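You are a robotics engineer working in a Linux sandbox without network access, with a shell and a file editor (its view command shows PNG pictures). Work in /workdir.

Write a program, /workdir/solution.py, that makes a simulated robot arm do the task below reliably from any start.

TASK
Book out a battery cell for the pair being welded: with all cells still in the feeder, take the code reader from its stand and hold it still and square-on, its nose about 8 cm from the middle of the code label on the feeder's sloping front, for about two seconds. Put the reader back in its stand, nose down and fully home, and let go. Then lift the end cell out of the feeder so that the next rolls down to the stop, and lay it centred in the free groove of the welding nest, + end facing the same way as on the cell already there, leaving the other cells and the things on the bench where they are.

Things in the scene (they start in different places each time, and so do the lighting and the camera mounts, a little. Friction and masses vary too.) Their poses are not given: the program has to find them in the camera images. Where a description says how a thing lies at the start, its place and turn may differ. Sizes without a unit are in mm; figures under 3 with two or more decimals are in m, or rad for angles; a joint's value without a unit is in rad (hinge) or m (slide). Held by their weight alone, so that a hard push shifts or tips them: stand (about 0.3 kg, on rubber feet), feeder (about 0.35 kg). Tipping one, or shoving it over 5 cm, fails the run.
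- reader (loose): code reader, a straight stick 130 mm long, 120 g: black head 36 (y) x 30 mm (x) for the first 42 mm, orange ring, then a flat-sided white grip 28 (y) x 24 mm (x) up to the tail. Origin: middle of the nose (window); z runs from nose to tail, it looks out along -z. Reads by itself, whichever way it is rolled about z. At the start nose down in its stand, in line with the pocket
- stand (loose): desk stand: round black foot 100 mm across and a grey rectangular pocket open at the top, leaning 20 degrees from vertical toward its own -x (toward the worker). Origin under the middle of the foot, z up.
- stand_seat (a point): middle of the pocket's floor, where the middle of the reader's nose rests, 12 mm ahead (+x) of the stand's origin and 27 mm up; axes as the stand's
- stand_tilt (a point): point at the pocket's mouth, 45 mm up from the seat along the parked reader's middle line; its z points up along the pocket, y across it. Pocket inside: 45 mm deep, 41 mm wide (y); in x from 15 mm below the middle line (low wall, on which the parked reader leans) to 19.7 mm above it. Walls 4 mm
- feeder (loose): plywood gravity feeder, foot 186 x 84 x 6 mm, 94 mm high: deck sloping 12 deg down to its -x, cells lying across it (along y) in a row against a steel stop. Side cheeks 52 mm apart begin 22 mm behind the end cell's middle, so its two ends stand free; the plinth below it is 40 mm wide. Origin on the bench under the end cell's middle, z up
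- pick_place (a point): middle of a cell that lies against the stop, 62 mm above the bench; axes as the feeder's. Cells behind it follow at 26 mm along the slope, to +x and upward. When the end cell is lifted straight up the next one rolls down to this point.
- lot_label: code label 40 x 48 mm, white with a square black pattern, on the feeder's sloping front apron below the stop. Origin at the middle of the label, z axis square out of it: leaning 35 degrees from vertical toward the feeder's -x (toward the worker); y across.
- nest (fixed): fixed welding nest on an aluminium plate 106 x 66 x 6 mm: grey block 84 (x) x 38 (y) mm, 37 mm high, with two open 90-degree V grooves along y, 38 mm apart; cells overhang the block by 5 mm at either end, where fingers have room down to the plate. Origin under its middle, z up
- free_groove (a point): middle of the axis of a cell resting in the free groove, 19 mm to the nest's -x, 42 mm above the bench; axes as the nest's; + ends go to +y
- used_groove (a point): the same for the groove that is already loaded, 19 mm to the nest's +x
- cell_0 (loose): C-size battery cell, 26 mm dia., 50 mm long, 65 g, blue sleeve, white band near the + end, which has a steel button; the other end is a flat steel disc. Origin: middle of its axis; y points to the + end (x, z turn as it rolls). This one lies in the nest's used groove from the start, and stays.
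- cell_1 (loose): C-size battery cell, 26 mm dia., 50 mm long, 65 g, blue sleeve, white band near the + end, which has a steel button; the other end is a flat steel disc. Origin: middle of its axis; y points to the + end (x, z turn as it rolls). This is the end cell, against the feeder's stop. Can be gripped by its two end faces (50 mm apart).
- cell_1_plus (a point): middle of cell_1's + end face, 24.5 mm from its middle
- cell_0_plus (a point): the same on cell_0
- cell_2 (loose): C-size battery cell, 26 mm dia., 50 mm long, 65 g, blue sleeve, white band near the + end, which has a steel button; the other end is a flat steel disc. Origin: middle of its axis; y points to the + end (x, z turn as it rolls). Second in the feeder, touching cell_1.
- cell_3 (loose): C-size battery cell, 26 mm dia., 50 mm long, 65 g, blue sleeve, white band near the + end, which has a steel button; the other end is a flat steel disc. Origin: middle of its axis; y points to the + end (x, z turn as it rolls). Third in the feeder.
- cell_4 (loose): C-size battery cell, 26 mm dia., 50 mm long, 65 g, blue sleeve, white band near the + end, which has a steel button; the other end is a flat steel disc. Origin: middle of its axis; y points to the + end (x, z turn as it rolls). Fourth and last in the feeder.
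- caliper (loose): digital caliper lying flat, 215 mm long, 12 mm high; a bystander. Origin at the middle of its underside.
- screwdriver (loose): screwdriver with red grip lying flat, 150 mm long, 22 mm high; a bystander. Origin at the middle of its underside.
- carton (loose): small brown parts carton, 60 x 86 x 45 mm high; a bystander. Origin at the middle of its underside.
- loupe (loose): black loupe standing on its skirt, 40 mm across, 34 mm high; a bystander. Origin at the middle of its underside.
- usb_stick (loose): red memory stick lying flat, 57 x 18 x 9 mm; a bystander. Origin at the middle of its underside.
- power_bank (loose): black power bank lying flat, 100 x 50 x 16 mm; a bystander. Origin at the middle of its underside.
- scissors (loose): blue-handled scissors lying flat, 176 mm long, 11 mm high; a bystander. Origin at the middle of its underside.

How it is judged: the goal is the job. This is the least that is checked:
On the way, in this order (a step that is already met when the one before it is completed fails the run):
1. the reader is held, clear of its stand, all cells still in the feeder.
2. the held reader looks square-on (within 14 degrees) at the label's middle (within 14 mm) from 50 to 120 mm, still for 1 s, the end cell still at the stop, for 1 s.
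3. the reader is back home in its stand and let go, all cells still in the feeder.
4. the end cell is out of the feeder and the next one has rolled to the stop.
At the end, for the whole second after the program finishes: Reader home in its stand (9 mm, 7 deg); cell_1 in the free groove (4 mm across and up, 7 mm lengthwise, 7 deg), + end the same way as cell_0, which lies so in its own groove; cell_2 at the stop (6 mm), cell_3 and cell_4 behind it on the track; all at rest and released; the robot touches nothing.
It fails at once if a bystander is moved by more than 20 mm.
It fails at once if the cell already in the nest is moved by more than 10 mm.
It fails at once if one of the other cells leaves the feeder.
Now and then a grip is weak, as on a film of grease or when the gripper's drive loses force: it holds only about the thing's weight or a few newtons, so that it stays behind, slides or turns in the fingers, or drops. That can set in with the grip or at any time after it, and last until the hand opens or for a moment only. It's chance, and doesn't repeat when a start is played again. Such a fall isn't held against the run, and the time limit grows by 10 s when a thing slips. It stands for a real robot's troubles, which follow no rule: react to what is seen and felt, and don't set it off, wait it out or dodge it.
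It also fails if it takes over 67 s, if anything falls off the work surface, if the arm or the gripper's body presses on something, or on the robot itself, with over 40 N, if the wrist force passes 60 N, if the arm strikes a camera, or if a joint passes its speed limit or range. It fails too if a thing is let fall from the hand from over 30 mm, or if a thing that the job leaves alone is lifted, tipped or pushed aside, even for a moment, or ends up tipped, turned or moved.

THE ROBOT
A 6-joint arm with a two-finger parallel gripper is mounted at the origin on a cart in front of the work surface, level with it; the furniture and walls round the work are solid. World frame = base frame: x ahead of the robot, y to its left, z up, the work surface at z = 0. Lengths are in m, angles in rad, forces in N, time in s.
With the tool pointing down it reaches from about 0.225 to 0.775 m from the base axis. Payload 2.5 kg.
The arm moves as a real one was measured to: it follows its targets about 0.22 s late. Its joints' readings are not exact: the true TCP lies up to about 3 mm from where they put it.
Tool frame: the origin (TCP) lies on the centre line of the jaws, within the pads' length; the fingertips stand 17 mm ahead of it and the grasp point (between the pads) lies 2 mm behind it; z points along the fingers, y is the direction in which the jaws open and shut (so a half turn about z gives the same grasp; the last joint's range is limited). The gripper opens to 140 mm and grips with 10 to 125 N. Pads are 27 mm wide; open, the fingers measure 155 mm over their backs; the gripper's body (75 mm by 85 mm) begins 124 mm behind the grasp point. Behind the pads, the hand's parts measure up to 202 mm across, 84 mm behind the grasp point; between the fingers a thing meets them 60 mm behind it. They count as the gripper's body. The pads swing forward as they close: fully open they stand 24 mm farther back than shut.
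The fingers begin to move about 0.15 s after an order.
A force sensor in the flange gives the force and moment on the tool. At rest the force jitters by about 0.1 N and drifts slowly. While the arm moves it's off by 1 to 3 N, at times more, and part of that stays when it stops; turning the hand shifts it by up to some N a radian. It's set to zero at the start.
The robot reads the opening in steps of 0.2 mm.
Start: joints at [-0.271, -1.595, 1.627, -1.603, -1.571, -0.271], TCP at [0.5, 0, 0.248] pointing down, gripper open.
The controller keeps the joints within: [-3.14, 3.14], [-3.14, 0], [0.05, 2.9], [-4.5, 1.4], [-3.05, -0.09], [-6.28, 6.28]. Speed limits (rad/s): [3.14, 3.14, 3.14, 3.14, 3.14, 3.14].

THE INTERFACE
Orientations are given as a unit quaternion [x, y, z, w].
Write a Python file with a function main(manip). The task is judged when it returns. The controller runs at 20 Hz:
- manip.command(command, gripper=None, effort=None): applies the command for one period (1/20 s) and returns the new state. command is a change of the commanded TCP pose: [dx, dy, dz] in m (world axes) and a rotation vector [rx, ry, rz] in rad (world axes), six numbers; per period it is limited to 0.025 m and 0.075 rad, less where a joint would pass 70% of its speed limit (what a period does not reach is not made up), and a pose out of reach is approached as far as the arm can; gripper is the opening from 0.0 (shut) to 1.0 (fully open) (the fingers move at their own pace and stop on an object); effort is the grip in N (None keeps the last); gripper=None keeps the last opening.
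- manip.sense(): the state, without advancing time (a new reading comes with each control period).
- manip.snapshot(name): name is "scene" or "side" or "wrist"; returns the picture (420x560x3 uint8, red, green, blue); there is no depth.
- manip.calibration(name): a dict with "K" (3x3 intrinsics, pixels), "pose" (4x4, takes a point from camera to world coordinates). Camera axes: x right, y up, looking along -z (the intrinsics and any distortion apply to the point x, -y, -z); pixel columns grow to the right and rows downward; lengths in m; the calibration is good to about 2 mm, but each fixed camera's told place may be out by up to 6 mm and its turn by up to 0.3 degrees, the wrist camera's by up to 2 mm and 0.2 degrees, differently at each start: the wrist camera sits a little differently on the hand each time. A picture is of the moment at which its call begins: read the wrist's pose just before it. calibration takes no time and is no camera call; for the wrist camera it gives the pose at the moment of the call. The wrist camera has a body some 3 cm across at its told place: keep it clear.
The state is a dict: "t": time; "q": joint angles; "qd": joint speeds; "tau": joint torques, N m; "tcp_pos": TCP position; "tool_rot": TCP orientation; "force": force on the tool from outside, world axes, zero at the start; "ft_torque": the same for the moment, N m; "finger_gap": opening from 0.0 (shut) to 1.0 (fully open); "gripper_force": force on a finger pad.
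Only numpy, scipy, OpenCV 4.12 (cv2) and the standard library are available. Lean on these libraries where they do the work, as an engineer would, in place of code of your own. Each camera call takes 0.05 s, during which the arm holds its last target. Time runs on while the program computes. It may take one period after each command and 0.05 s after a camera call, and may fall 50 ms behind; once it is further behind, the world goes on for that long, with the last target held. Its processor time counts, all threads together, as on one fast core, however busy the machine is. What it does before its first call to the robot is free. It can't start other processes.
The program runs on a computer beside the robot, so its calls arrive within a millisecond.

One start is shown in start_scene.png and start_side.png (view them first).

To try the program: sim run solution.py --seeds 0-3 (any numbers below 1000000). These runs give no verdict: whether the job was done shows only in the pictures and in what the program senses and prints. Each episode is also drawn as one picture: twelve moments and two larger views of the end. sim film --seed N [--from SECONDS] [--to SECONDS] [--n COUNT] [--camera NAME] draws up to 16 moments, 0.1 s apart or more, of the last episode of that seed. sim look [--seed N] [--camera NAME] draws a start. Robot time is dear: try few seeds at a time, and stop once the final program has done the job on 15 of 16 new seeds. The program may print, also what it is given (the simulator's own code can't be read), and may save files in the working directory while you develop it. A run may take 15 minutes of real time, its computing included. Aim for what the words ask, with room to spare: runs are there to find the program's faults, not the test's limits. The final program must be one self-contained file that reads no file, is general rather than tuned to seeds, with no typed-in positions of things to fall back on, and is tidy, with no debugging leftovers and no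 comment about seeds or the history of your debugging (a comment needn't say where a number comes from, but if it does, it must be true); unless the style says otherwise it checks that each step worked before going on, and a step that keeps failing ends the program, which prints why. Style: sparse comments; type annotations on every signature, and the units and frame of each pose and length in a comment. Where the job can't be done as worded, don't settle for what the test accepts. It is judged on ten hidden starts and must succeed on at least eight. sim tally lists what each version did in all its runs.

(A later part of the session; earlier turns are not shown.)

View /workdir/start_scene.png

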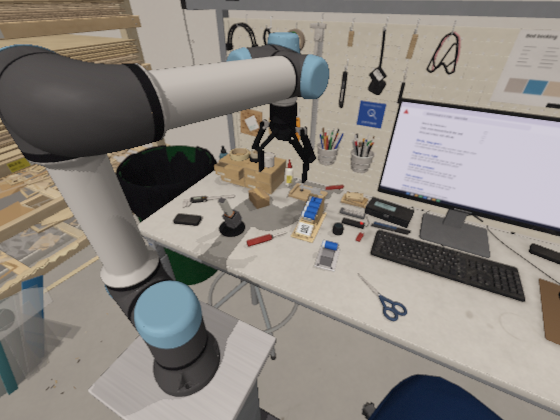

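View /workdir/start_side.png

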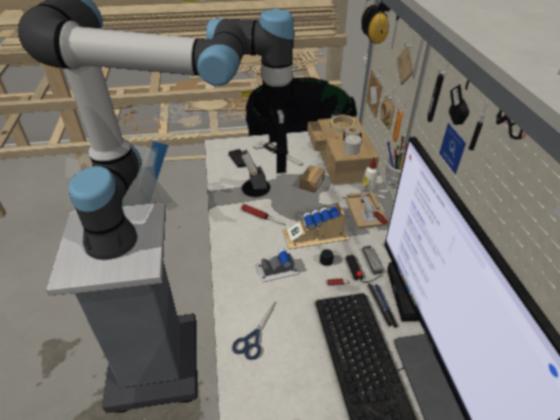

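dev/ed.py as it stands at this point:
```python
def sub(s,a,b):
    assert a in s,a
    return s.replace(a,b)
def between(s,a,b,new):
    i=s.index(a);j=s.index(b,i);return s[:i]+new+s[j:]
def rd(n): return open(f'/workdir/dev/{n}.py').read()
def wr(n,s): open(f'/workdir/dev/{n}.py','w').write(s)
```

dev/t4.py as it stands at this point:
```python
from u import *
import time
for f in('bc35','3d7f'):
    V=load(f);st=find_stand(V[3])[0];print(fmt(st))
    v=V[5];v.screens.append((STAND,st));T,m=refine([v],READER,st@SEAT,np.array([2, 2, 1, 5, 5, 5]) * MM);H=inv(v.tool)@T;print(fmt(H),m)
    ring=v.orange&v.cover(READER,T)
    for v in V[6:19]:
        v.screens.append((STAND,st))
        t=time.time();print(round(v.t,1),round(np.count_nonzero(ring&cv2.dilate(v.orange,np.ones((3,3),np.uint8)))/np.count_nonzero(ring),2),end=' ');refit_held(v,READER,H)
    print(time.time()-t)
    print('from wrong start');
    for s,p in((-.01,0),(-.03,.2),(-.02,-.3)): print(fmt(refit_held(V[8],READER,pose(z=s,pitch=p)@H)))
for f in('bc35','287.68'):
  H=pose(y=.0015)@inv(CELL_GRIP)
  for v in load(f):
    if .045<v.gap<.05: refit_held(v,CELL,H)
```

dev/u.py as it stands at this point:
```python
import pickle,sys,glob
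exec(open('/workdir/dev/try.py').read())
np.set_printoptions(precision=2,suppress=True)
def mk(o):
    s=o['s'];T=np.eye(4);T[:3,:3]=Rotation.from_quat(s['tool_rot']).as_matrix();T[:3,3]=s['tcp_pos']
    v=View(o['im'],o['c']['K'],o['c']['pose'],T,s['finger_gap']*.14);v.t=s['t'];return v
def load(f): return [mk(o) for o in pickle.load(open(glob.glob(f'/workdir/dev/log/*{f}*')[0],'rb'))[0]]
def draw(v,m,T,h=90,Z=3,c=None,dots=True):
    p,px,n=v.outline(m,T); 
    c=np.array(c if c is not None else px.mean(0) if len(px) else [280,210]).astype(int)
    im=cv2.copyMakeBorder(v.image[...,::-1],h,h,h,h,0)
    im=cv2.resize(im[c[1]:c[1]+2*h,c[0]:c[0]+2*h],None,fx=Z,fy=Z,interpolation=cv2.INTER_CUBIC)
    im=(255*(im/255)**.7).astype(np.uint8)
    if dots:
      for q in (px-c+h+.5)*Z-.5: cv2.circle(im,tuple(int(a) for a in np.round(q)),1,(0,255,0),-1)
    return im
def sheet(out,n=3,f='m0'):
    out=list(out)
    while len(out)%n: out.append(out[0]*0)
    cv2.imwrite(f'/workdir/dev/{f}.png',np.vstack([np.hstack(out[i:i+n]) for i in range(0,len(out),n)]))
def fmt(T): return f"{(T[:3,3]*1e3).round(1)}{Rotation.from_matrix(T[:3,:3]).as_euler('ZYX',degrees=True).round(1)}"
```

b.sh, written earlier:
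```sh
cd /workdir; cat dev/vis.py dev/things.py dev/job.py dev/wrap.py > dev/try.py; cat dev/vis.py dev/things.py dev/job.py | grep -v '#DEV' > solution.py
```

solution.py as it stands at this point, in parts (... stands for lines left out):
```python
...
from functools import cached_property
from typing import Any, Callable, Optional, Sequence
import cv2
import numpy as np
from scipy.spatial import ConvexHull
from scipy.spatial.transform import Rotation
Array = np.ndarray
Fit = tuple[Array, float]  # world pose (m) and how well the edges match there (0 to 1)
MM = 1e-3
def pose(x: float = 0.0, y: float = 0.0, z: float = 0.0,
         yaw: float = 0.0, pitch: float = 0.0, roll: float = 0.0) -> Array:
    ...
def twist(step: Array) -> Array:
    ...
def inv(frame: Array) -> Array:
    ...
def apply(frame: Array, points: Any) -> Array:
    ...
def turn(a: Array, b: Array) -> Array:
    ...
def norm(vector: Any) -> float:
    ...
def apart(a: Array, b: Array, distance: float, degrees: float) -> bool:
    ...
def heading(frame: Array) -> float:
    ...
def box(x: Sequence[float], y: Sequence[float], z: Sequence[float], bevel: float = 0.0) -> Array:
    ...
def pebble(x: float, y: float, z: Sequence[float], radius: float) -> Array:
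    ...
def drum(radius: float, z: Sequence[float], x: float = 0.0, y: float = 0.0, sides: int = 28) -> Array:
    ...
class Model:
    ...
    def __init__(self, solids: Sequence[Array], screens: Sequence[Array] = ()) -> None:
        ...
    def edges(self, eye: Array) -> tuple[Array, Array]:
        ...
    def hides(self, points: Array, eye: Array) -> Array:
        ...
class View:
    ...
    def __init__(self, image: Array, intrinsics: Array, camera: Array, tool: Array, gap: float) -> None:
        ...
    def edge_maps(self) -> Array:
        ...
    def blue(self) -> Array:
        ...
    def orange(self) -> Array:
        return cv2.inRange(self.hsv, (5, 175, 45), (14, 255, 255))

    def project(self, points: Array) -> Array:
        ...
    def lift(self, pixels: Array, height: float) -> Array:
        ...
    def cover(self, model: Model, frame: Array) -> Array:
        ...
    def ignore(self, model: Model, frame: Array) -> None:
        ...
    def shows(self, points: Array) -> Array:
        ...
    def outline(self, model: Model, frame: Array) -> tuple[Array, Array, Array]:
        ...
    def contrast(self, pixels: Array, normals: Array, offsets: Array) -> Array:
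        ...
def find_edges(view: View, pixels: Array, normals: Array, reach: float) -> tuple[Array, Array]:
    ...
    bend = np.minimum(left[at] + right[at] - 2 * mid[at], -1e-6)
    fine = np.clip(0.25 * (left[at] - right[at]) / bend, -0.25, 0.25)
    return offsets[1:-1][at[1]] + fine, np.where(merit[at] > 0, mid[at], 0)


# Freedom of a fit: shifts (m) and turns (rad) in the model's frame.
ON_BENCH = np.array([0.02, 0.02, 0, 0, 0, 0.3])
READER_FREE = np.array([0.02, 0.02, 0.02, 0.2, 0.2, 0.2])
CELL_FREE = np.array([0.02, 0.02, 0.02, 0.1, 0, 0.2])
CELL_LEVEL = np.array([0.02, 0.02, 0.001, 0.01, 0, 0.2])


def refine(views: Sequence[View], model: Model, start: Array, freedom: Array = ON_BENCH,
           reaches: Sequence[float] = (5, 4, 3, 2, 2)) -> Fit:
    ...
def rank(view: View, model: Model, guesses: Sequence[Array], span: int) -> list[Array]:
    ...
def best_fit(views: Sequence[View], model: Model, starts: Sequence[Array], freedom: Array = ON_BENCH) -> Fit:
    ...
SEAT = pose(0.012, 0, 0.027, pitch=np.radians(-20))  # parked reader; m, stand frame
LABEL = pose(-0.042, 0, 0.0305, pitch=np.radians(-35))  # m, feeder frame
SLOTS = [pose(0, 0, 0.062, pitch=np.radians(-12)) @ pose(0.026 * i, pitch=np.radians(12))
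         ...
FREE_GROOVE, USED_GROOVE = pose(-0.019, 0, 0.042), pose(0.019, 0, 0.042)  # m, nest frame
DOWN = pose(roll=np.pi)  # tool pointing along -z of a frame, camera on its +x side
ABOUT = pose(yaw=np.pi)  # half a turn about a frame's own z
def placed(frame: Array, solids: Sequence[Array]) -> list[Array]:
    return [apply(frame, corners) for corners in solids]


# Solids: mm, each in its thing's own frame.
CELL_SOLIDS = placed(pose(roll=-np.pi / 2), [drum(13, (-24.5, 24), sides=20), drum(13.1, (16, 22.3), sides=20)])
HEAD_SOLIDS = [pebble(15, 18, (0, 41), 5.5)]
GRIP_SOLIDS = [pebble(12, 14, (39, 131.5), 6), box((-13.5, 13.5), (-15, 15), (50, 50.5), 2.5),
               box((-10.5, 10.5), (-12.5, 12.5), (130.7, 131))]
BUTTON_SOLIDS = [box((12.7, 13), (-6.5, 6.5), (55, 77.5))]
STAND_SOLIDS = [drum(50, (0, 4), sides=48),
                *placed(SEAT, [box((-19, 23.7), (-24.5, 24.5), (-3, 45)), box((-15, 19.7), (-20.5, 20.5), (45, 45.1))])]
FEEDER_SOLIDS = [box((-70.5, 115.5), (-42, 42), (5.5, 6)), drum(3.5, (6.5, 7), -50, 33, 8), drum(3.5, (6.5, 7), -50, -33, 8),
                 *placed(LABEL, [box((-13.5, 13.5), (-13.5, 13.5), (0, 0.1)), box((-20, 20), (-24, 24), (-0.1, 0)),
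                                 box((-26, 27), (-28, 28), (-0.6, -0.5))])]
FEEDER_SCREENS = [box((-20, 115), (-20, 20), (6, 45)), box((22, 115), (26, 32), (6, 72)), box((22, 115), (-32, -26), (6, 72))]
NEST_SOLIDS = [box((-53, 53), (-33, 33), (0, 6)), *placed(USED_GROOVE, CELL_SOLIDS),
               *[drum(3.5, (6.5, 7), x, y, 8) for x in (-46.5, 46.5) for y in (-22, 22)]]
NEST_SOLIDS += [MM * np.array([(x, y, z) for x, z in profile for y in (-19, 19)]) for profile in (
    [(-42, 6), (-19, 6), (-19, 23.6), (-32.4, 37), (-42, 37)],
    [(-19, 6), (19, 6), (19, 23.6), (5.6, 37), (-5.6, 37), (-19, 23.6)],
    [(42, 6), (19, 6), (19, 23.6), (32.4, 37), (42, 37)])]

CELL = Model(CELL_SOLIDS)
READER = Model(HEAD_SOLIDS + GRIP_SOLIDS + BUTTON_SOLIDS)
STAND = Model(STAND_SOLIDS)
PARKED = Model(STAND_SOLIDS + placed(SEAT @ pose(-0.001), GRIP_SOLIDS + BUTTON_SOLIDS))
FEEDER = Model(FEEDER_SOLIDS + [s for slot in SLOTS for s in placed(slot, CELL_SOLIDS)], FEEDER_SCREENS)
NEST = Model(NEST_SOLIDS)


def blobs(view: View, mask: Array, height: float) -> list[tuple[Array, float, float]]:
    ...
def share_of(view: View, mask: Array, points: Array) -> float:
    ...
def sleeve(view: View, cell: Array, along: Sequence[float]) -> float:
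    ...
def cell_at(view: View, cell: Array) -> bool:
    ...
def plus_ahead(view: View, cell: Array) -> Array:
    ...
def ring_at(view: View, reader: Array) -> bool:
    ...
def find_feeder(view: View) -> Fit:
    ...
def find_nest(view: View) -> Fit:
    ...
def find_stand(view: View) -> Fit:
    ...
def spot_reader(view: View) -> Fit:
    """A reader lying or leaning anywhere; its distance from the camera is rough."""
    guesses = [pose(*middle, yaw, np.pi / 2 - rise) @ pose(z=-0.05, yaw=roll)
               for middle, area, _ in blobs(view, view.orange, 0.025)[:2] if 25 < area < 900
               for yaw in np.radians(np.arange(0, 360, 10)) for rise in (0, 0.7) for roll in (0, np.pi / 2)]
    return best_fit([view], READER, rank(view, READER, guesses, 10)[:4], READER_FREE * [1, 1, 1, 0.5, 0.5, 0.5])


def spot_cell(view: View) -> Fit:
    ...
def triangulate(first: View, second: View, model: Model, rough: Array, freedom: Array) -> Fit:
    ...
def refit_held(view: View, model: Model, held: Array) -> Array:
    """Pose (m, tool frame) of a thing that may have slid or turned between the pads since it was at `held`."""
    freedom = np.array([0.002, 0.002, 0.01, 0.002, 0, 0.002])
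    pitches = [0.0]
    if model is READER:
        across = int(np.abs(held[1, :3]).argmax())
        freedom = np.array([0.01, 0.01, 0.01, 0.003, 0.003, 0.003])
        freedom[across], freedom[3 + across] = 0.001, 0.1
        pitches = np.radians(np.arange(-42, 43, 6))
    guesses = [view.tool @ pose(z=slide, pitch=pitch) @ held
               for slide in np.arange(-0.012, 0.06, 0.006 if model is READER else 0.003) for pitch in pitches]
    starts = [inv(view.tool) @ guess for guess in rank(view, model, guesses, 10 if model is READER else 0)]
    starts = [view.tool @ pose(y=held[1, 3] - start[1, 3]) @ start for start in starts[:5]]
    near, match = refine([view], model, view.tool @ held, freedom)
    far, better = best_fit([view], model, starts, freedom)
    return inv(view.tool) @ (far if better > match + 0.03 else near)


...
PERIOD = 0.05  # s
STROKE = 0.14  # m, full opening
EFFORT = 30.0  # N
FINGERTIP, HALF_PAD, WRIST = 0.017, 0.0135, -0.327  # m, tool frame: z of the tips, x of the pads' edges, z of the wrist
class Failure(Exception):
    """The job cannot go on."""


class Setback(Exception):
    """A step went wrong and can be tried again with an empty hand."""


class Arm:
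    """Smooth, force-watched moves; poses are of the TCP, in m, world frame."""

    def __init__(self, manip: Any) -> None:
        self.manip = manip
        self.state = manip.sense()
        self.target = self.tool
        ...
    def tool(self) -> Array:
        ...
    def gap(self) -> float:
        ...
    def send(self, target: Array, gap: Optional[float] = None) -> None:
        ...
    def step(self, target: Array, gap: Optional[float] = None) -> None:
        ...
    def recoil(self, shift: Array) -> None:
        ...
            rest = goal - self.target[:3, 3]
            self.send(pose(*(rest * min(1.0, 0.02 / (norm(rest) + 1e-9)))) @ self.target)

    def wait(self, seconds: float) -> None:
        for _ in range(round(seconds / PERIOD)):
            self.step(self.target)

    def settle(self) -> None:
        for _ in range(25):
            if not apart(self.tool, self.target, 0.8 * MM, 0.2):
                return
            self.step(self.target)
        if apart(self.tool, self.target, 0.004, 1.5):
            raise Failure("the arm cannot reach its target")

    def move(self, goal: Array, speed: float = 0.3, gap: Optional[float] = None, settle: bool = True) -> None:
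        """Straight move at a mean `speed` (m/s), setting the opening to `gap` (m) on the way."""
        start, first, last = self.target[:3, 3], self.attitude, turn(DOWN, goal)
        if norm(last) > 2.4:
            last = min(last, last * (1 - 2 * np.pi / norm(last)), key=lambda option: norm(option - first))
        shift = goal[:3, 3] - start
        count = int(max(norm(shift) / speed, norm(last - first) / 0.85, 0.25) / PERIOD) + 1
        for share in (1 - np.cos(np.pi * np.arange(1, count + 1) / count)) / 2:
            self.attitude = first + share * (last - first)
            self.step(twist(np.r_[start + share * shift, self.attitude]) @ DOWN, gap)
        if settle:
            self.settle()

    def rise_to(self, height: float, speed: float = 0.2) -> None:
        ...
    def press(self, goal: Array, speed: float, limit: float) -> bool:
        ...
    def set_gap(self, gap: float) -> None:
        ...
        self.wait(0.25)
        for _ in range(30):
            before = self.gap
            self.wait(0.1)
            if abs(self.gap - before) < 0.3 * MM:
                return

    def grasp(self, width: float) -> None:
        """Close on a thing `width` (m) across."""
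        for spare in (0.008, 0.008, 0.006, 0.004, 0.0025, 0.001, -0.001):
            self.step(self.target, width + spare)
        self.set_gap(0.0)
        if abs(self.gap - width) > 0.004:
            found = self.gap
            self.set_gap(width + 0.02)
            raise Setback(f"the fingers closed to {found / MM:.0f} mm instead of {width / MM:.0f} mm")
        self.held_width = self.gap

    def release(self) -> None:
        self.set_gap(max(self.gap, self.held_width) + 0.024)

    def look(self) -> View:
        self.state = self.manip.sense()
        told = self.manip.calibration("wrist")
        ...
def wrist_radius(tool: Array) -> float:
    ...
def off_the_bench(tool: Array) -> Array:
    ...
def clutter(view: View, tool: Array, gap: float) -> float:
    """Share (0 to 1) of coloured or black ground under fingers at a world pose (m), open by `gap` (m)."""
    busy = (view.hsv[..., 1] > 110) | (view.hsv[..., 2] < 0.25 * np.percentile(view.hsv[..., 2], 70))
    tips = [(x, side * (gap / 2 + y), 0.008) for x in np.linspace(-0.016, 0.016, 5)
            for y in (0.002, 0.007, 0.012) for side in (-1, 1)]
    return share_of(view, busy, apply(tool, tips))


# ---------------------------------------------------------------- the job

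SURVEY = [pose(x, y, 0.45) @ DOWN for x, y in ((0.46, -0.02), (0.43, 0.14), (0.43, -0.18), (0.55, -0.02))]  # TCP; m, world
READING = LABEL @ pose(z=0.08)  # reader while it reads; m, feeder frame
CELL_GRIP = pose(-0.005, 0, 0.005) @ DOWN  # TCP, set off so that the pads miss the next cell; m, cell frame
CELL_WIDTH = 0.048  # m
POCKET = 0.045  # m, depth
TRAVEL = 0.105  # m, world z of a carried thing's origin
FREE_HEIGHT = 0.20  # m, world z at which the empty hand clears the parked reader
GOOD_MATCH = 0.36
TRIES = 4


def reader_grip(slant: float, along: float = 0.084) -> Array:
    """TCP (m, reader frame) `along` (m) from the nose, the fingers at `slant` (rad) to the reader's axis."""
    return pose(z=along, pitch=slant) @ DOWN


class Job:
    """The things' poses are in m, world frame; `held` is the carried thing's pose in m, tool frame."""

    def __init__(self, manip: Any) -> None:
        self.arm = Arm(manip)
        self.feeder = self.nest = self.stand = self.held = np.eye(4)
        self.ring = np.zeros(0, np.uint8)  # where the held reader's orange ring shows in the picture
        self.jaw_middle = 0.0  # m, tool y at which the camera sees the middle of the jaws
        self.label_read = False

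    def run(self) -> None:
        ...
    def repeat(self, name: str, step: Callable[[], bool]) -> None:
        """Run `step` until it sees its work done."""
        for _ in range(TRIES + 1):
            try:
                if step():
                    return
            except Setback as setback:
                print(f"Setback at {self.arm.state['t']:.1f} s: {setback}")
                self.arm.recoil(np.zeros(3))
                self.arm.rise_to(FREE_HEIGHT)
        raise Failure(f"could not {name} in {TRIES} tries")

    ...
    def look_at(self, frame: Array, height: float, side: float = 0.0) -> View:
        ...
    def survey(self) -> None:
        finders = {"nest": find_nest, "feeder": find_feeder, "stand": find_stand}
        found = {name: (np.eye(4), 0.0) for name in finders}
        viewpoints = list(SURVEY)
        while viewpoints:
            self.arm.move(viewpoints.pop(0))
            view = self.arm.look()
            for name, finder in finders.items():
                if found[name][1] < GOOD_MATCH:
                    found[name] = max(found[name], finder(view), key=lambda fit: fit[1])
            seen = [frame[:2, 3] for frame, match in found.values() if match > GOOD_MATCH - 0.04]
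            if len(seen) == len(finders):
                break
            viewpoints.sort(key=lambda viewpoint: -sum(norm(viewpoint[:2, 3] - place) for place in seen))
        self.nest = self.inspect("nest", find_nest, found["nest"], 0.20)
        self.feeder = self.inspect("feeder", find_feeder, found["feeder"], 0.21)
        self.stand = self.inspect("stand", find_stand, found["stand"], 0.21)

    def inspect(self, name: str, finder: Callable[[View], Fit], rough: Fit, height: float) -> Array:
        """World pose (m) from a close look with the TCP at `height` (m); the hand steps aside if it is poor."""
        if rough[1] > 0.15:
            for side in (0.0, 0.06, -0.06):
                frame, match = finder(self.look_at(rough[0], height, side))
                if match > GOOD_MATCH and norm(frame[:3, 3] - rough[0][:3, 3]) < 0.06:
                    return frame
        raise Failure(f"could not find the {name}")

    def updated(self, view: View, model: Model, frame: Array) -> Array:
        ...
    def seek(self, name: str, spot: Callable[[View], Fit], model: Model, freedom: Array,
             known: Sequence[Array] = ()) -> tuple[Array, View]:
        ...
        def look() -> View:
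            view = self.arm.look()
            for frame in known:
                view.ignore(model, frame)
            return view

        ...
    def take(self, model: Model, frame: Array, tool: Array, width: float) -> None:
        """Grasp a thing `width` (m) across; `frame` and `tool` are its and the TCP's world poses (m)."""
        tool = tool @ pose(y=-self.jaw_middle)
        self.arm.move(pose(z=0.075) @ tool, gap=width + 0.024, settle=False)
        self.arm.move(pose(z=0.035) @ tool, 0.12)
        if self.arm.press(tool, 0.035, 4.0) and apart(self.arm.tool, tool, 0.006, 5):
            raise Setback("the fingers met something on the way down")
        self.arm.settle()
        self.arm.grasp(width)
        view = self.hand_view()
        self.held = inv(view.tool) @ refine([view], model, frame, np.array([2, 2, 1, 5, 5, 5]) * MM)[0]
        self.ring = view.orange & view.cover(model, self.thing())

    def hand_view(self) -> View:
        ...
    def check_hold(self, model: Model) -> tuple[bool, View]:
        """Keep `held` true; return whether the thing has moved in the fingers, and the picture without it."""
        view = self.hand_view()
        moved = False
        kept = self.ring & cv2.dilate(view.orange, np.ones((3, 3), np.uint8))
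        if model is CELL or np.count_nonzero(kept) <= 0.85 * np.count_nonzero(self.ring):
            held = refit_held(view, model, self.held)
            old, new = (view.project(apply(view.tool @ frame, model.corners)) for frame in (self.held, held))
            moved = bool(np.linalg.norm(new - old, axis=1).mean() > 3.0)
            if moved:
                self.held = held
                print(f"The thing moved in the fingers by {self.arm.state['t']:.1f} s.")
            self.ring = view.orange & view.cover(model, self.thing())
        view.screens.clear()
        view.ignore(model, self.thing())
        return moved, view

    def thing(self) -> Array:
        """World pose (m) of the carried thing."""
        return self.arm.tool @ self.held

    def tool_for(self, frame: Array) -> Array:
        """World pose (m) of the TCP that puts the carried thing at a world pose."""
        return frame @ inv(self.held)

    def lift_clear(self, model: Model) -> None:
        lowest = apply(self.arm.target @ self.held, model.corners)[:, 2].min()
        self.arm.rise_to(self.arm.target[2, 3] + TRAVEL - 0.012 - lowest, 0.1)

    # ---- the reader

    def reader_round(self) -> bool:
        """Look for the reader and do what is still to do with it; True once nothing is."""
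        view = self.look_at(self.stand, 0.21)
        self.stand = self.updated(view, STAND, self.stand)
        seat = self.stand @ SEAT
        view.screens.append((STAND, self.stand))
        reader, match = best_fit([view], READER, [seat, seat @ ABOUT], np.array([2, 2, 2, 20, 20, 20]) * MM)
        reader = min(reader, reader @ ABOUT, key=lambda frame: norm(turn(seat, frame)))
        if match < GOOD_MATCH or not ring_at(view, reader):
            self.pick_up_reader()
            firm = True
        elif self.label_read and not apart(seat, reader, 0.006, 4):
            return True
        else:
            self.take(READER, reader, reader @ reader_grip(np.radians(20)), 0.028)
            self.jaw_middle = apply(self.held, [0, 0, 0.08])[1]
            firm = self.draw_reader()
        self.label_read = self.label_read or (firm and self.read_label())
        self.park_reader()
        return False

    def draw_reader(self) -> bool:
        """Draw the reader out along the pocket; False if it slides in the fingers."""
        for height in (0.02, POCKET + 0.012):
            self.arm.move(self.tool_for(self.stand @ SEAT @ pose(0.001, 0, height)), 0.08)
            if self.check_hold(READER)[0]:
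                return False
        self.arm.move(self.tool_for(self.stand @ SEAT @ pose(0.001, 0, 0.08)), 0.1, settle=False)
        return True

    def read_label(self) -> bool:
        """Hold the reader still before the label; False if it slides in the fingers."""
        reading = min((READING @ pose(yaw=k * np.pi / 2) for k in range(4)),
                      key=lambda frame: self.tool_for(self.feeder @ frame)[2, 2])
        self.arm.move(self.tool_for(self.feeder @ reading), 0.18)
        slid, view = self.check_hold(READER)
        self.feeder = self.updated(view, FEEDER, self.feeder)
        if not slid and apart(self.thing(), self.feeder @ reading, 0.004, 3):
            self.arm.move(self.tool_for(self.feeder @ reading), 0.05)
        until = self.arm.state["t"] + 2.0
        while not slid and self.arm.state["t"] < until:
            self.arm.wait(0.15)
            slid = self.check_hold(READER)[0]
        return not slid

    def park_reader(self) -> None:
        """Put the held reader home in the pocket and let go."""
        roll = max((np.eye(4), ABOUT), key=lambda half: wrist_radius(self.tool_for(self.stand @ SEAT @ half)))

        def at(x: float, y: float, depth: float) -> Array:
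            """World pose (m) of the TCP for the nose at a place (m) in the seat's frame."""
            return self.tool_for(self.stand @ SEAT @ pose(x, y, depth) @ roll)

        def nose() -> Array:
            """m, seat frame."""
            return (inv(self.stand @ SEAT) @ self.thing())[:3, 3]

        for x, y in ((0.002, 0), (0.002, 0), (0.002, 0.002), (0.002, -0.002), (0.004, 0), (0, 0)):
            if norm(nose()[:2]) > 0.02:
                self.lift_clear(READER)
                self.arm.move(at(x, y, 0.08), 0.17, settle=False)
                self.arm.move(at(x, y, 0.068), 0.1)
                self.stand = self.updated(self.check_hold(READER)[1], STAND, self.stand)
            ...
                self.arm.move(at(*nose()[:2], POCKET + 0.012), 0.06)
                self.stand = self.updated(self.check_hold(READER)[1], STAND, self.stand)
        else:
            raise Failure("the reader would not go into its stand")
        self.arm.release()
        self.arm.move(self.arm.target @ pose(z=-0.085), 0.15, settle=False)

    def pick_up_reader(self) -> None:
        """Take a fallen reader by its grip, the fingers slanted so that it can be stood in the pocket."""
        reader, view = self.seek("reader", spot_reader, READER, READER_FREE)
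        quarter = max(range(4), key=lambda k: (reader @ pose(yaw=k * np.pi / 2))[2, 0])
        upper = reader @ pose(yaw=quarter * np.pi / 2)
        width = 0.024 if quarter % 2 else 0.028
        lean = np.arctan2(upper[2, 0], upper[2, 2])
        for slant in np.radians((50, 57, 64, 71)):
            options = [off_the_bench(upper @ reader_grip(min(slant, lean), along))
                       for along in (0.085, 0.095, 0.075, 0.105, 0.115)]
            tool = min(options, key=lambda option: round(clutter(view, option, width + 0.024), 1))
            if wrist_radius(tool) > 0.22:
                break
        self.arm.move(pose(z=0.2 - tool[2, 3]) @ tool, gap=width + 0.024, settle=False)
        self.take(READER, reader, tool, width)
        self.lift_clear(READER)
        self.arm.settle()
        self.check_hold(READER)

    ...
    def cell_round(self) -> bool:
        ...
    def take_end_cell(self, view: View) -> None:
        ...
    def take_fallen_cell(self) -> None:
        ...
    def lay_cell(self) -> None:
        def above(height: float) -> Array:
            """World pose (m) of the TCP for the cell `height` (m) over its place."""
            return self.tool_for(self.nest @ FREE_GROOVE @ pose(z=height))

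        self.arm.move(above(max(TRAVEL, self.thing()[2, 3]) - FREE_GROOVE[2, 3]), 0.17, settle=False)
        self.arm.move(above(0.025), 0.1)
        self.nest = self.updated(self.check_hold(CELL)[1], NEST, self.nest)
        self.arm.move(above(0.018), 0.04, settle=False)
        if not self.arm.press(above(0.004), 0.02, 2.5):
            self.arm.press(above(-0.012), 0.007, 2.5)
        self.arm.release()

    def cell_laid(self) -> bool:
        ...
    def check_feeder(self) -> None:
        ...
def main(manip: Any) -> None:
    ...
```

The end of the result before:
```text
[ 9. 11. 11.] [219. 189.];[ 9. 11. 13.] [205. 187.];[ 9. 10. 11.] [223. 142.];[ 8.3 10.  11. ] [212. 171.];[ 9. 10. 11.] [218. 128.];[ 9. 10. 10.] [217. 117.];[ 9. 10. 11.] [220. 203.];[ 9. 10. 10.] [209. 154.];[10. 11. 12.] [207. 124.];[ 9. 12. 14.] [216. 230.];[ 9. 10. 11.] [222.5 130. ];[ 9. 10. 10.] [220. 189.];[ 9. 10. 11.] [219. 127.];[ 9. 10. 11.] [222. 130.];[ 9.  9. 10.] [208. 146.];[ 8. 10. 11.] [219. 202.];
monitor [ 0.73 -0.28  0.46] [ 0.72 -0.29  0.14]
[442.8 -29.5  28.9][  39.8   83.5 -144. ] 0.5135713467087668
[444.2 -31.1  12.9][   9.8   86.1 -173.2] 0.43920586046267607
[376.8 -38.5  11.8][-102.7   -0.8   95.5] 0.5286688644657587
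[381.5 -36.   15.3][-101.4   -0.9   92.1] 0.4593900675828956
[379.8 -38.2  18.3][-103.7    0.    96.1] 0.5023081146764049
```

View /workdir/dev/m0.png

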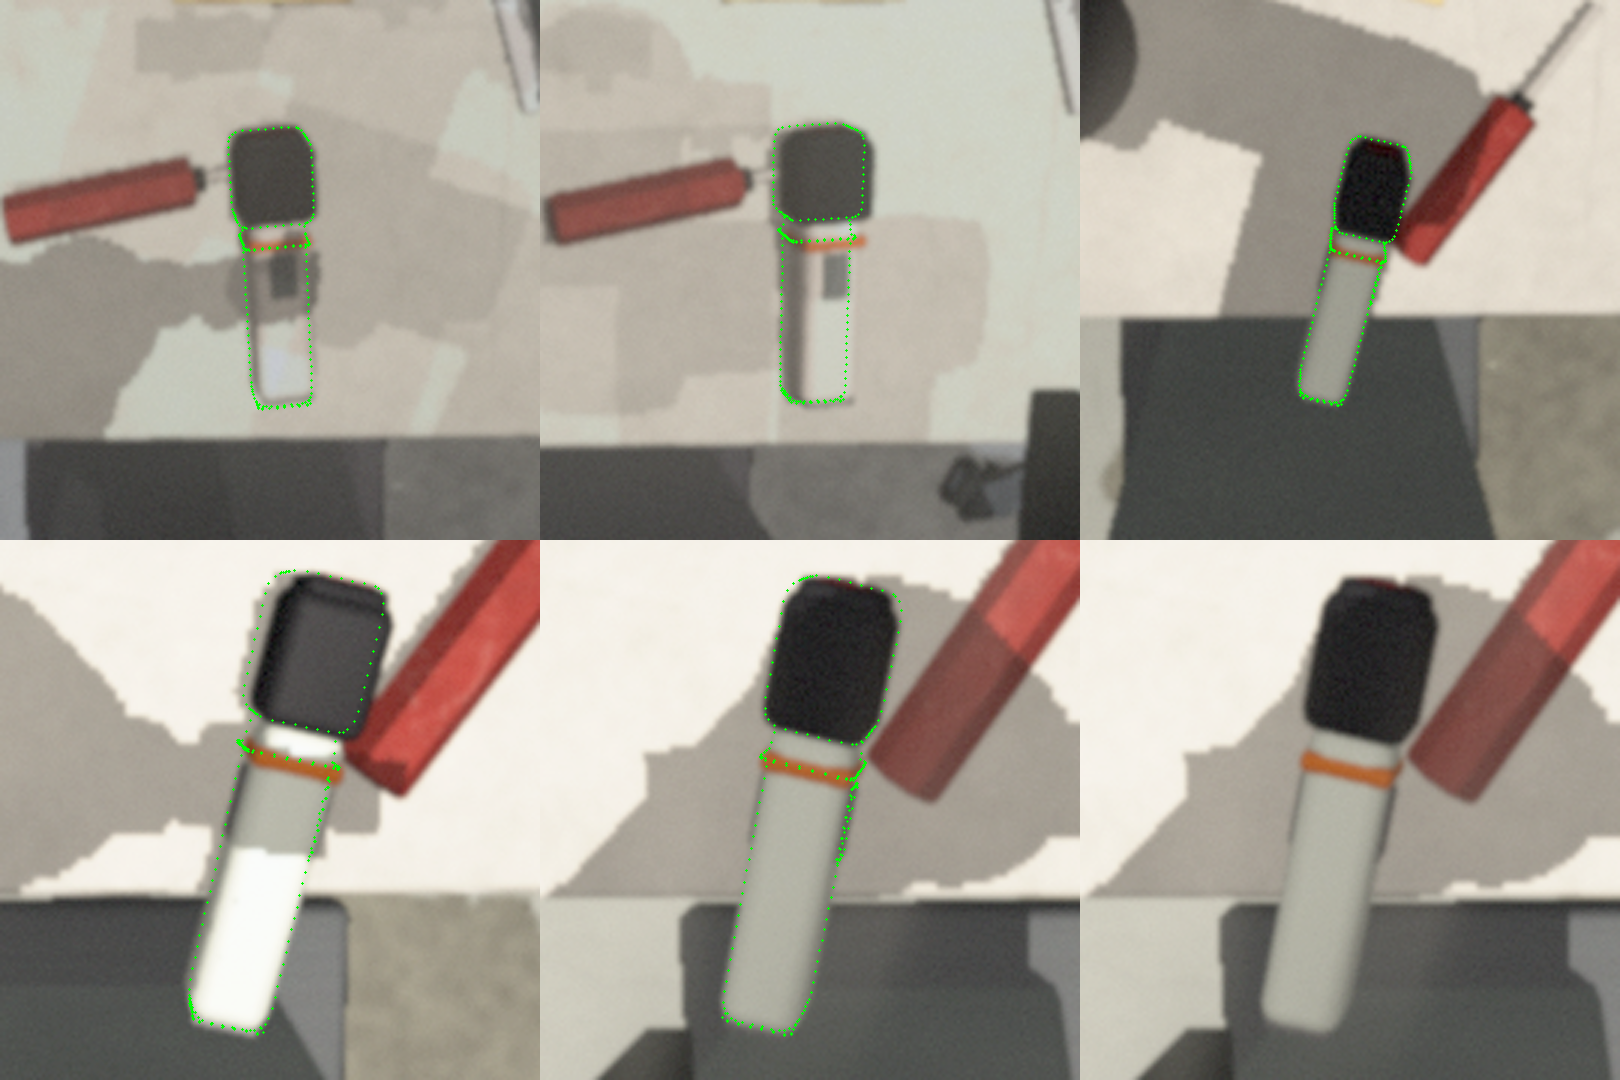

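```bash
cd /workdir/dev; python3 - <<'E'
from ed import *
s=rd('vis')
s=sub(s,'(5, 175, 45), (14, 255, 255))','''(7, 175, 45), (14, 255, 255))

    @cached_property
    def pale_orange(self) -> Array:
        return cv2.inRange(self.hsv, (7, 120, 45), (13, 255, 255))

    @cached_property
    def littered(self) -> Array:
        """Where the picture is too coloured or too dark to be bare bench."""
        return (self.hsv[..., 1] > 110) | (self.hsv[..., 2] < 0.25 * np.percentile(self.hsv[..., 2], 70))''')
wr('vis',s)

t=rd('things')
t=sub(t,'(50, 50.5), 2.5)','(48, 52), 2.5)')
t=between(t,'BUTTON_SOLIDS =','STAND_SOLIDS','')
t=sub(t,'(130.7, 131))]','(130.7, 131)),\n               box((12.7, 13), (-6.5, 6.5), (55, 77.5)), box((-13, -12.7), (-6.5, 6.5), (55, 77.5))]')
t=t.replace(' + BUTTON_SOLIDS','')
t=sub(t,'blobs(view, view.orange, 0.025)[:2] if 25 < area < 900','rings[:2]')
t=sub(t,'''    guesses = [pose(*middle, yaw, np.pi / 2 - rise)''','''    rings = [blob for blob in blobs(view, view.pale_orange, 0.025) if 40 < blob[1] < 700]
    guesses = [pose(*middle, yaw, np.pi / 2 - rise)''')
t=sub(t,'for middle, area, _ in rings[:2]','for middle, _, _ in rings[:2]')
t=sub(t,"best_fit([view], READER, rank(view, READER, guesses, 10)[:4], READER_FREE * [1, 1, 1, 0.5, 0.5, 0.5])","best_fit([view], READER, rank(view, READER, guesses, 10)[:5], READER_FREE)")
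t=sub(t,'''    guesses = [view.tool @ pose(z=slide''','''    near, match = refine([view], model, view.tool @ held, freedom, (8, 6, 4, 3, 2, 2) if model is READER else (4, 3, 2))
    show('near',(inv(view.tool)@near,match))#DEV
    if match > 0.56:
        return inv(view.tool) @ near
    guesses = [view.tool @ pose(z=slide''')
t=sub(t,'''    near, match = refine([view], model, view.tool @ held, freedom)
''','')
t+='''

def bare_spot(views: Sequence[View], near: Array, avoid: Sequence[Array]) -> Array:
    """An empty place (m, world) on the bench close to `near` and away from the points to `avoid` (m, world)."""
    steps = np.arange(-40, 41) * 0.005
    grid = np.stack(np.meshgrid(near[0] + steps, near[1] + steps, [0.0], indexing="ij"), -1).reshape(-1, 3)
    busy = np.ones(len(grid), np.float32)
    for view in views:
        marks = cv2.dilate((view.littered | (view.edge_maps.max(0) > 0.25)).astype(np.uint8), np.ones((7, 7), np.uint8))
        seen = view.shows(grid)
        at = np.round(view.project(grid[seen])).astype(int)
        busy[seen] = np.minimum(busy[seen], marks[at[:, 1], at[:, 0]])
    cost = 3 * cv2.blur(busy.reshape(len(steps), -1), (13, 13)).ravel() + np.linalg.norm(grid - near * [1, 1, 0], axis=1)
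    cost += np.linalg.norm(grid, axis=1) < 0.38
    for point in avoid:
        cost += np.linalg.norm(grid[:, :2] - point[:2], axis=1) < 0.09
    return grid[cost.argmin()]
'''
wr('things',t)
s=rd('vis'); s=sub(s,'[0.02, 0.02, 0.02, 0.2, 0.2, 0.2]','[0.02, 0.02, 0.02, 0.1, 0.1, 0.05]'); wr('vis',s)

j=rd('job')
j=sub(j,'''class Arm:''','''class Loose(Exception):
    """The reader has moved too far, or too often, in the fingers to be carried on."""


class Arm:''')
j=between(j,'    def settle','    def move','''    def settle(self) -> None:
        """Wait for the arm, making up any motion that the controller has cut short."""
        goal = self.target
        for tick in range(1, 50):
            if not apart(self.tool, goal, 0.8 * MM, 0.2):
                return
            if tick % 16 == 0 and apart(self.tool, goal, 0.002, 0.4):
                if apart(self.tool, goal, 0.02, 4):
                    break
                self.target = self.tool
            elif tick % 16 == 0:
                return
            self.step(goal)
        raise Failure("the arm cannot reach its target")

''')
j=between(j,'    def grasp','    def release','''    def grasp(self, width: float) -> None:
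        """Close gently on a thing about `width` (m) across."""
        for spare in (0.008, 0.008, 0.006, 0.004, 0.0025, 0.001, -0.001):
            self.step(self.target, width + spare)
        self.set_gap(0.0)
        found, force = self.gap, self.state["gripper_force"]
        if abs(found - width) > 0.006 or force < EFFORT / 2:
            self.set_gap(width + 0.024)
            raise Setback(f"poor grip: {force:.0f} N on {found / MM:.0f} mm, where {width / MM:.0f} mm were expected")
        self.held_width = found

''')
j=between(j,'    busy = (view.hsv','    tips =','')
j=sub(j,'share_of(view, busy,','share_of(view, view.littered,')
j=sub(j,'CELL_WIDTH = 0.048  # m','CELL_WIDTH = 0.048  # m\nGRIP_WIDTHS = (0.0277, 0.0232)  # m, between the pads across the reader\'s y and x')
j=sub(j,'TRIES = 4','ROUNDS = 6')
j=sub(j,'range(TRIES + 1)','range(ROUNDS)')
j=sub(j,'in {TRIES} tries','in {ROUNDS} rounds')
j=sub(j,'''        self.label_read = False
''','''        self.slips = 0
        self.upright: Optional[Array] = None  # where the reader was stood on the bench
        self.first_views: list[View] = []
        self.label_read = False
''')
j=sub(j,'''            view = self.arm.look()
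            for name, finder''','''            view = self.arm.look()
            self.first_views.append(view)
            for name, finder''')
j=sub(j,'''                frame, match = finder(self.look_at(rough[0], height, side))
''','''                self.first_views.append(self.look_at(rough[0], height, side))
                frame, match = finder(self.first_views[-1])
''')
j=sub(j,'''        view = self.hand_view()
        self.held = inv(view.tool) @ refine([view], model, frame, np.array([2, 2, 1, 5, 5, 5]) * MM)[0]
''','''        if model is READER and abs(self.arm.gap - width) > 0.0025:
            frame = frame @ pose(yaw=np.pi / 2)
        view = self.hand_view()
        self.held = inv(view.tool) @ refine([view], model, frame, np.array([2, 2, 1, 5, 5, 5]) * MM)[0]
        self.slips = 0
''')
j=sub(j,'''                self.held = held
''','''                self.slips += 2 if apart(self.held, held, 0.025, 10) else 1
                self.held = held
''')
j=between(j,'    def reader_round','    def draw_reader','''    def reader_round(self) -> bool:
        """Look for the reader and do what is still to do with it; True once nothing is."""
        standing = self.standing_reader()
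        parked = self.parked_reader() if standing is None else None
        if parked is not None and self.label_read and not apart(self.stand @ SEAT, parked, 0.006, 4):
            return True
        firm = True
        if parked is not None:
            self.take(READER, parked, parked @ USUAL_GRIP, GRIP_WIDTHS[0])
            self.jaw_middle = apply(self.held, [0, 0, 0.08])[1]
            firm = self.draw_reader()
        else:
            if standing is not None:
                self.take(READER, standing, standing @ USUAL_GRIP, GRIP_WIDTHS[0])
            else:
                self.take_fallen_reader()
            self.lift_clear()
        try:
            if firm and not self.label_read:
                self.read_label()
            self.park_reader()
        except Loose:
            print("The reader is loose in the fingers: standing it on the bench for a fresh grip.")
            self.stand_reader_up()
        return False

    def parked_reader(self) -> Optional[Array]:
        """World pose (m) of the reader if it is in the pocket."""
        view = self.look_at(self.stand, 0.21)
        self.stand = self.updated(view, STAND, self.stand)
        view.screens.append((STAND, self.stand))
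        reader, match = refine([view], READER, self.stand @ SEAT, np.array([2, 2, 2, 20, 20, 20]) * MM)
        show('parked',(inv(self.stand@SEAT)@reader,match))#DEV
        return reader if match > GOOD_MATCH and ring_at(view, reader) else None

    def standing_reader(self) -> Optional[Array]:
        """World pose (m) of the reader if it still stands where it was stood up."""
        expected, self.upright = self.upright, None
        if expected is None:
            return None
        view = self.look_at(expected, 0.20, 0.04)
        reader, match = best_fit([view], READER, [expected, *rank(view, READER, [expected], 24)])
        show('standing',(inv(expected)@reader,match))#DEV
        return reader if match > GOOD_MATCH and ring_at(view, reader) else None

    def nose(self) -> Array:
        """Position (m, seat frame) of the held reader's nose."""
        return (inv(self.stand @ SEAT) @ self.thing())[:3, 3]

    def check_reader(self) -> tuple[bool, View]:
        """As check_hold, but gives up on a grip that is loose, unless the pocket already holds the nose."""
        moved, view = self.check_hold(READER)
        if moved and self.slips > 1 and (norm(self.nose()[:2]) > 0.02 or self.nose()[2] > POCKET - 0.003):
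            raise Loose
        return moved, view

''')
j=between(j,'    def read_label','    def pick_up_reader','''    def read_label(self) -> None:
        """Hold the reader still before the label, starting anew if it shifts in the fingers."""
        reading = min((READING @ pose(yaw=k * np.pi / 2) for k in range(4)),
                      key=lambda frame: self.tool_for(self.feeder @ frame)[2, 2])
        self.arm.move(self.tool_for(self.feeder @ reading), 0.18)
        self.feeder = self.updated(self.check_reader()[1], FEEDER, self.feeder)
        while not self.label_read:
            if apart(self.thing(), self.feeder @ reading, 0.004, 3):
                self.arm.move(self.tool_for(self.feeder @ reading), 0.06)
            until, moved = self.arm.state["t"] + 2.0, False
            while not moved and self.arm.state["t"] < until:
                self.arm.wait(0.1)
                moved = self.check_reader()[0]
            show('read',(inv(self.feeder@LABEL)@self.thing(),moved),t=self.arm.state['t'])#DEV
            self.label_read = not moved

    def park_reader(self) -> None:
        """Put the held reader home in the pocket and let go."""
        roll = max((np.eye(4), ABOUT), key=lambda half: wrist_radius(self.tool_for(self.stand @ SEAT @ half)))

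        def at(x: float, y: float, z: float) -> Array:
            """World pose (m) of the TCP that puts the nose at a place (m) in the seat's frame."""
            return self.tool_for(self.stand @ SEAT @ pose(x, y, z) @ roll)

        for x, y in MM * np.array([(2, 0), (2, 0), (4.5, 0), (-0.5, 0), (2, 2.5), (2, -2.5)]):
            if norm(self.nose()[:2]) > 0.02 or self.nose()[2] > 0.09:
                self.lift_clear()
                self.arm.move(at(x, y, 0.08), 0.17, settle=False)
                self.arm.move(at(x, y, 0.068), 0.1)
                self.stand = self.updated(self.check_reader()[1], STAND, self.stand)
            blocked = False
            if self.nose()[2] > POCKET - 0.003:
                self.arm.move(at(x, y, max(self.nose()[2], POCKET + 0.007)), 0.06, settle=False)
                self.arm.move(at(x, y, POCKET + 0.005), 0.06)
                if self.check_reader()[0]:
                    continue
                blocked = self.arm.press(at(x, y, POCKET - 0.009), 0.014, 4.0)
            blocked = blocked or self.arm.press(at(0.0015, 0, 0.008 if self.slips else 0.005), 0.03, 5.0)
            blocked = blocked or self.arm.press(at(0.001, 0, -0.005), 0.007, 2.5)
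            self.check_reader()
            show('nose',(pose(*self.nose()),blocked))#DEV
            if self.nose()[2] < (0.012 if blocked else 0.006):
                self.let_go()
                return
            if blocked:
                self.arm.move(at(*self.nose()[:2], POCKET + 0.012), 0.06)
                self.stand = self.updated(self.check_reader()[1], STAND, self.stand)
        raise Failure("the reader would not go into its stand")

    def let_go(self) -> None:
        self.arm.release()
        self.arm.move(pose(z=0.085) @ self.arm.target, 0.15, settle=False)

    def stand_reader_up(self) -> None:
        """Stand the held reader on its nose on bare bench and let go."""
        avoid = [self.stand[:3, 3], self.nest[:3, 3], *apply(self.feeder, [(-0.03, 0, 0), (0.03, 0, 0), (0.09, 0, 0)])]
        x, y, _ = bare_spot(self.first_views, self.thing()[:3, 3], avoid)
        yaw = heading(self.thing())
        self.lift_clear()
        self.arm.move(self.tool_for(pose(x, y, TRAVEL - 0.01, yaw)), 0.2, settle=False)
        self.arm.move(self.tool_for(pose(x, y, 0.045, yaw)), 0.12)
        for height in (0.02, 0.012):
            self.check_hold(READER)
            self.arm.move(self.tool_for(pose(x, y, height, yaw)), 0.06)
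        self.arm.press(self.tool_for(pose(x, y, -0.006, yaw)), 0.012, 2.5)
        self.check_hold(READER)
        show('stood',(self.thing(),0),t=self.arm.state['t'])#DEV
        self.upright = pose(*self.thing()[:2, 3], 0, (yaw + np.pi / 2) % np.pi - np.pi / 2)
        self.let_go()

''')
j=sub(j,'def pick_up_reader','def take_fallen_reader')
j=sub(j,'width = 0.024 if quarter % 2 else 0.028','width = GRIP_WIDTHS[quarter % 2]')
j=sub(j,'''        self.lift_clear(READER)
        self.arm.settle()
        self.check_hold(READER)
''','')
j=sub(j,'''    def lift_clear(self, model: Model) -> None:
        lowest = apply(self.arm.target @ self.held, model.corners)''','''    def lift_clear(self) -> None:
        """Raise the held reader above everything on the bench."""
        lowest = apply(self.arm.target @ self.held, READER.corners)''')
j=sub(j,'''class Job:''','''USUAL_GRIP = reader_grip(np.radians(20))  # upright hand on the parked reader


class Job:''')
j=sub(j,'''        if not self.arm.press(above(0.004), 0.02, 2.5):
            self.arm.press(above(-0.012), 0.007, 2.5)
''','''        self.arm.press(above(0.005), 0.02, 2.5)
        self.arm.press(above(-0.012), 0.007, 2.5)
''')
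wr('job',j)
E
sh b.sh; cd ..; OMP_NUM_THREADS=1 python3 dev/t4.py | grep -v "^near" | awk 'NR%3==0' | head -30; cat > dev/t7.py <<'E'
from u import *
import time
out=[]
for f in ('c59d','b97e','af93','8a98','3c02','a92c'):
    V=load(f)[:4];ne,fe,st=find_nest(V[1])[0],find_feeder(V[2])[0],find_stand(V[3])[0]
    avoid=[st[:3,3],ne[:3,3],*apply(fe,[(-0.03, 0, 0), (0.03, 0, 0), (0.09, 0, 0)])];im=V[0].image[...,::-1].copy()
    for n,c in(((fe@READING)[:3,3],(0,255,0)),(st[:3,3],(255,0,255))):
        t=time.time();p=bare_spot(V,n,avoid);print(p,time.time()-t);cv2.circle(im,tuple(V[0].project(p).astype(int).tolist()),16,c,2)
    out.append(im)
sheet(out)
A=load('97e3');B=load('5ab1')
for v in (A[9],A[10],B[16],B[17],B[18]):
    t=time.time();T,m=spot_reader(v);print(fmt(T),m,time.time()-t)
print(fmt(triangulate(B[18],B[17],READER,T,READER_FREE)[0]))
E
OMP_NUM_THREADS=1 python3 dev/t7.py
```

View /workdir/dev/m0.png

```text
12.1 1.0 near [27.6  1.5 77.9][  -0.2   18.6 -179.9] 0.59
15.2 1.0 near [26.7  1.5 77.6][  -0.1   18.1 -180. ] 0.64
16.1 1.0 near [26.7  1.5 77.6][  -0.1   18.1 -180. ] 0.64
17.0 1.0 near [26.8  1.5 77.6][  -0.1   18.2 -180. ] 0.63
refit [27.3  1.4 77.1][  -0.2   18.3 -180. ] 0.54 [27.3  1.4 77.1][  -0.2   18.3 -180. ] 0.54
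22.6 1.0 near [29.   1.3 76.6][  -0.1   19.1 -179.9] 0.55
from wrong start
[26.7  1.5 77.6][  -0.1   18.1 -180. ]
[472.5 292.9   0. ][15.3  0.   0. ]
refit [28.4  2.1 76.7][ -0.   19.1 179.9] 0.55 [28.5  2.1 76.5][ -0.   19.1 179.9] 0.55
16.0 0.96 near [27.3  2.2 76.8][  0.   18.5 179.9] 0.57
16.9 0.96 near [27.3  2.2 76.8][  0.   18.5 179.9] 0.57
17.5 0.96 near [27.3  2.2 76.7][  0.   18.5 179.9] 0.56
20.8 0.96 near [27.6  2.2 76.8][ -0.   18.6 179.9] 0.55
refit [27.4  2.2 76.6][ -0.   18.5 179.9] 0.55 [27.4  2.2 76.8][ -0.   18.5 179.9] 0.55
0.6137003898620605
[27.4  2.2 76.6][  0.   18.5 179.9]
refit [ 3.6  2.4 64.6][ -0.    2.9 179.9] 0.23 [27.3  2.3 77.3][  0.   18.6 179.9] 0.56
refit [5.  1.5 5.9][  -0.    0. -180.] 0.53 [4.9 1.5 6.3][  -0.    0. -180.] 0.52
[ 0.46 -0.08  0.  ] 0.08587145805358887
[0.45 0.26 0.  ] 0.014885425567626953
[ 0.43 -0.07  0.  ] 0.04170560836791992
[0.41 0.11 0.  ] 0.014530420303344727
[0.41 0.04 0.  ] 0.040373802185058594
[0.4  0.15 0.  ] 0.014135122299194336
[ 0.4  -0.02  0.  ] 0.04025602340698242
[0.42 0.04 0.  ] 0.01465153694152832
[0.43 0.11 0.  ] 0.04210495948791504
[0.46 0.22 0.  ] 0.014554023742675781
[ 0.44 -0.1   0.  ] 0.04182696342468262
[ 0.5  -0.28  0.  ] 0.014364004135131836
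[443.2 -29.2  25.1][  26.7   86.5 -157.2] 0.4617156273418282 0.5097801685333252
[444.  -28.7  24.5][  5.9  86.6 178. ] 0.42168198237949805 0.49430012702941895
[376.3 -38.6  10.6][-102.7   -0.1   95.4] 0.5567581715085863 0.49283790588378906
[380.2 -38.7  19.4][-102.5    0.2   94.7] 0.5124664962185449 0.4766688346862793
[379.6 -38.1  19. ][-103.7    0.2   96.8] 0.5046681774418537 0.4723179340362549
[380.2 -38.3  23.4][-102.6    0.6   97.4]
```

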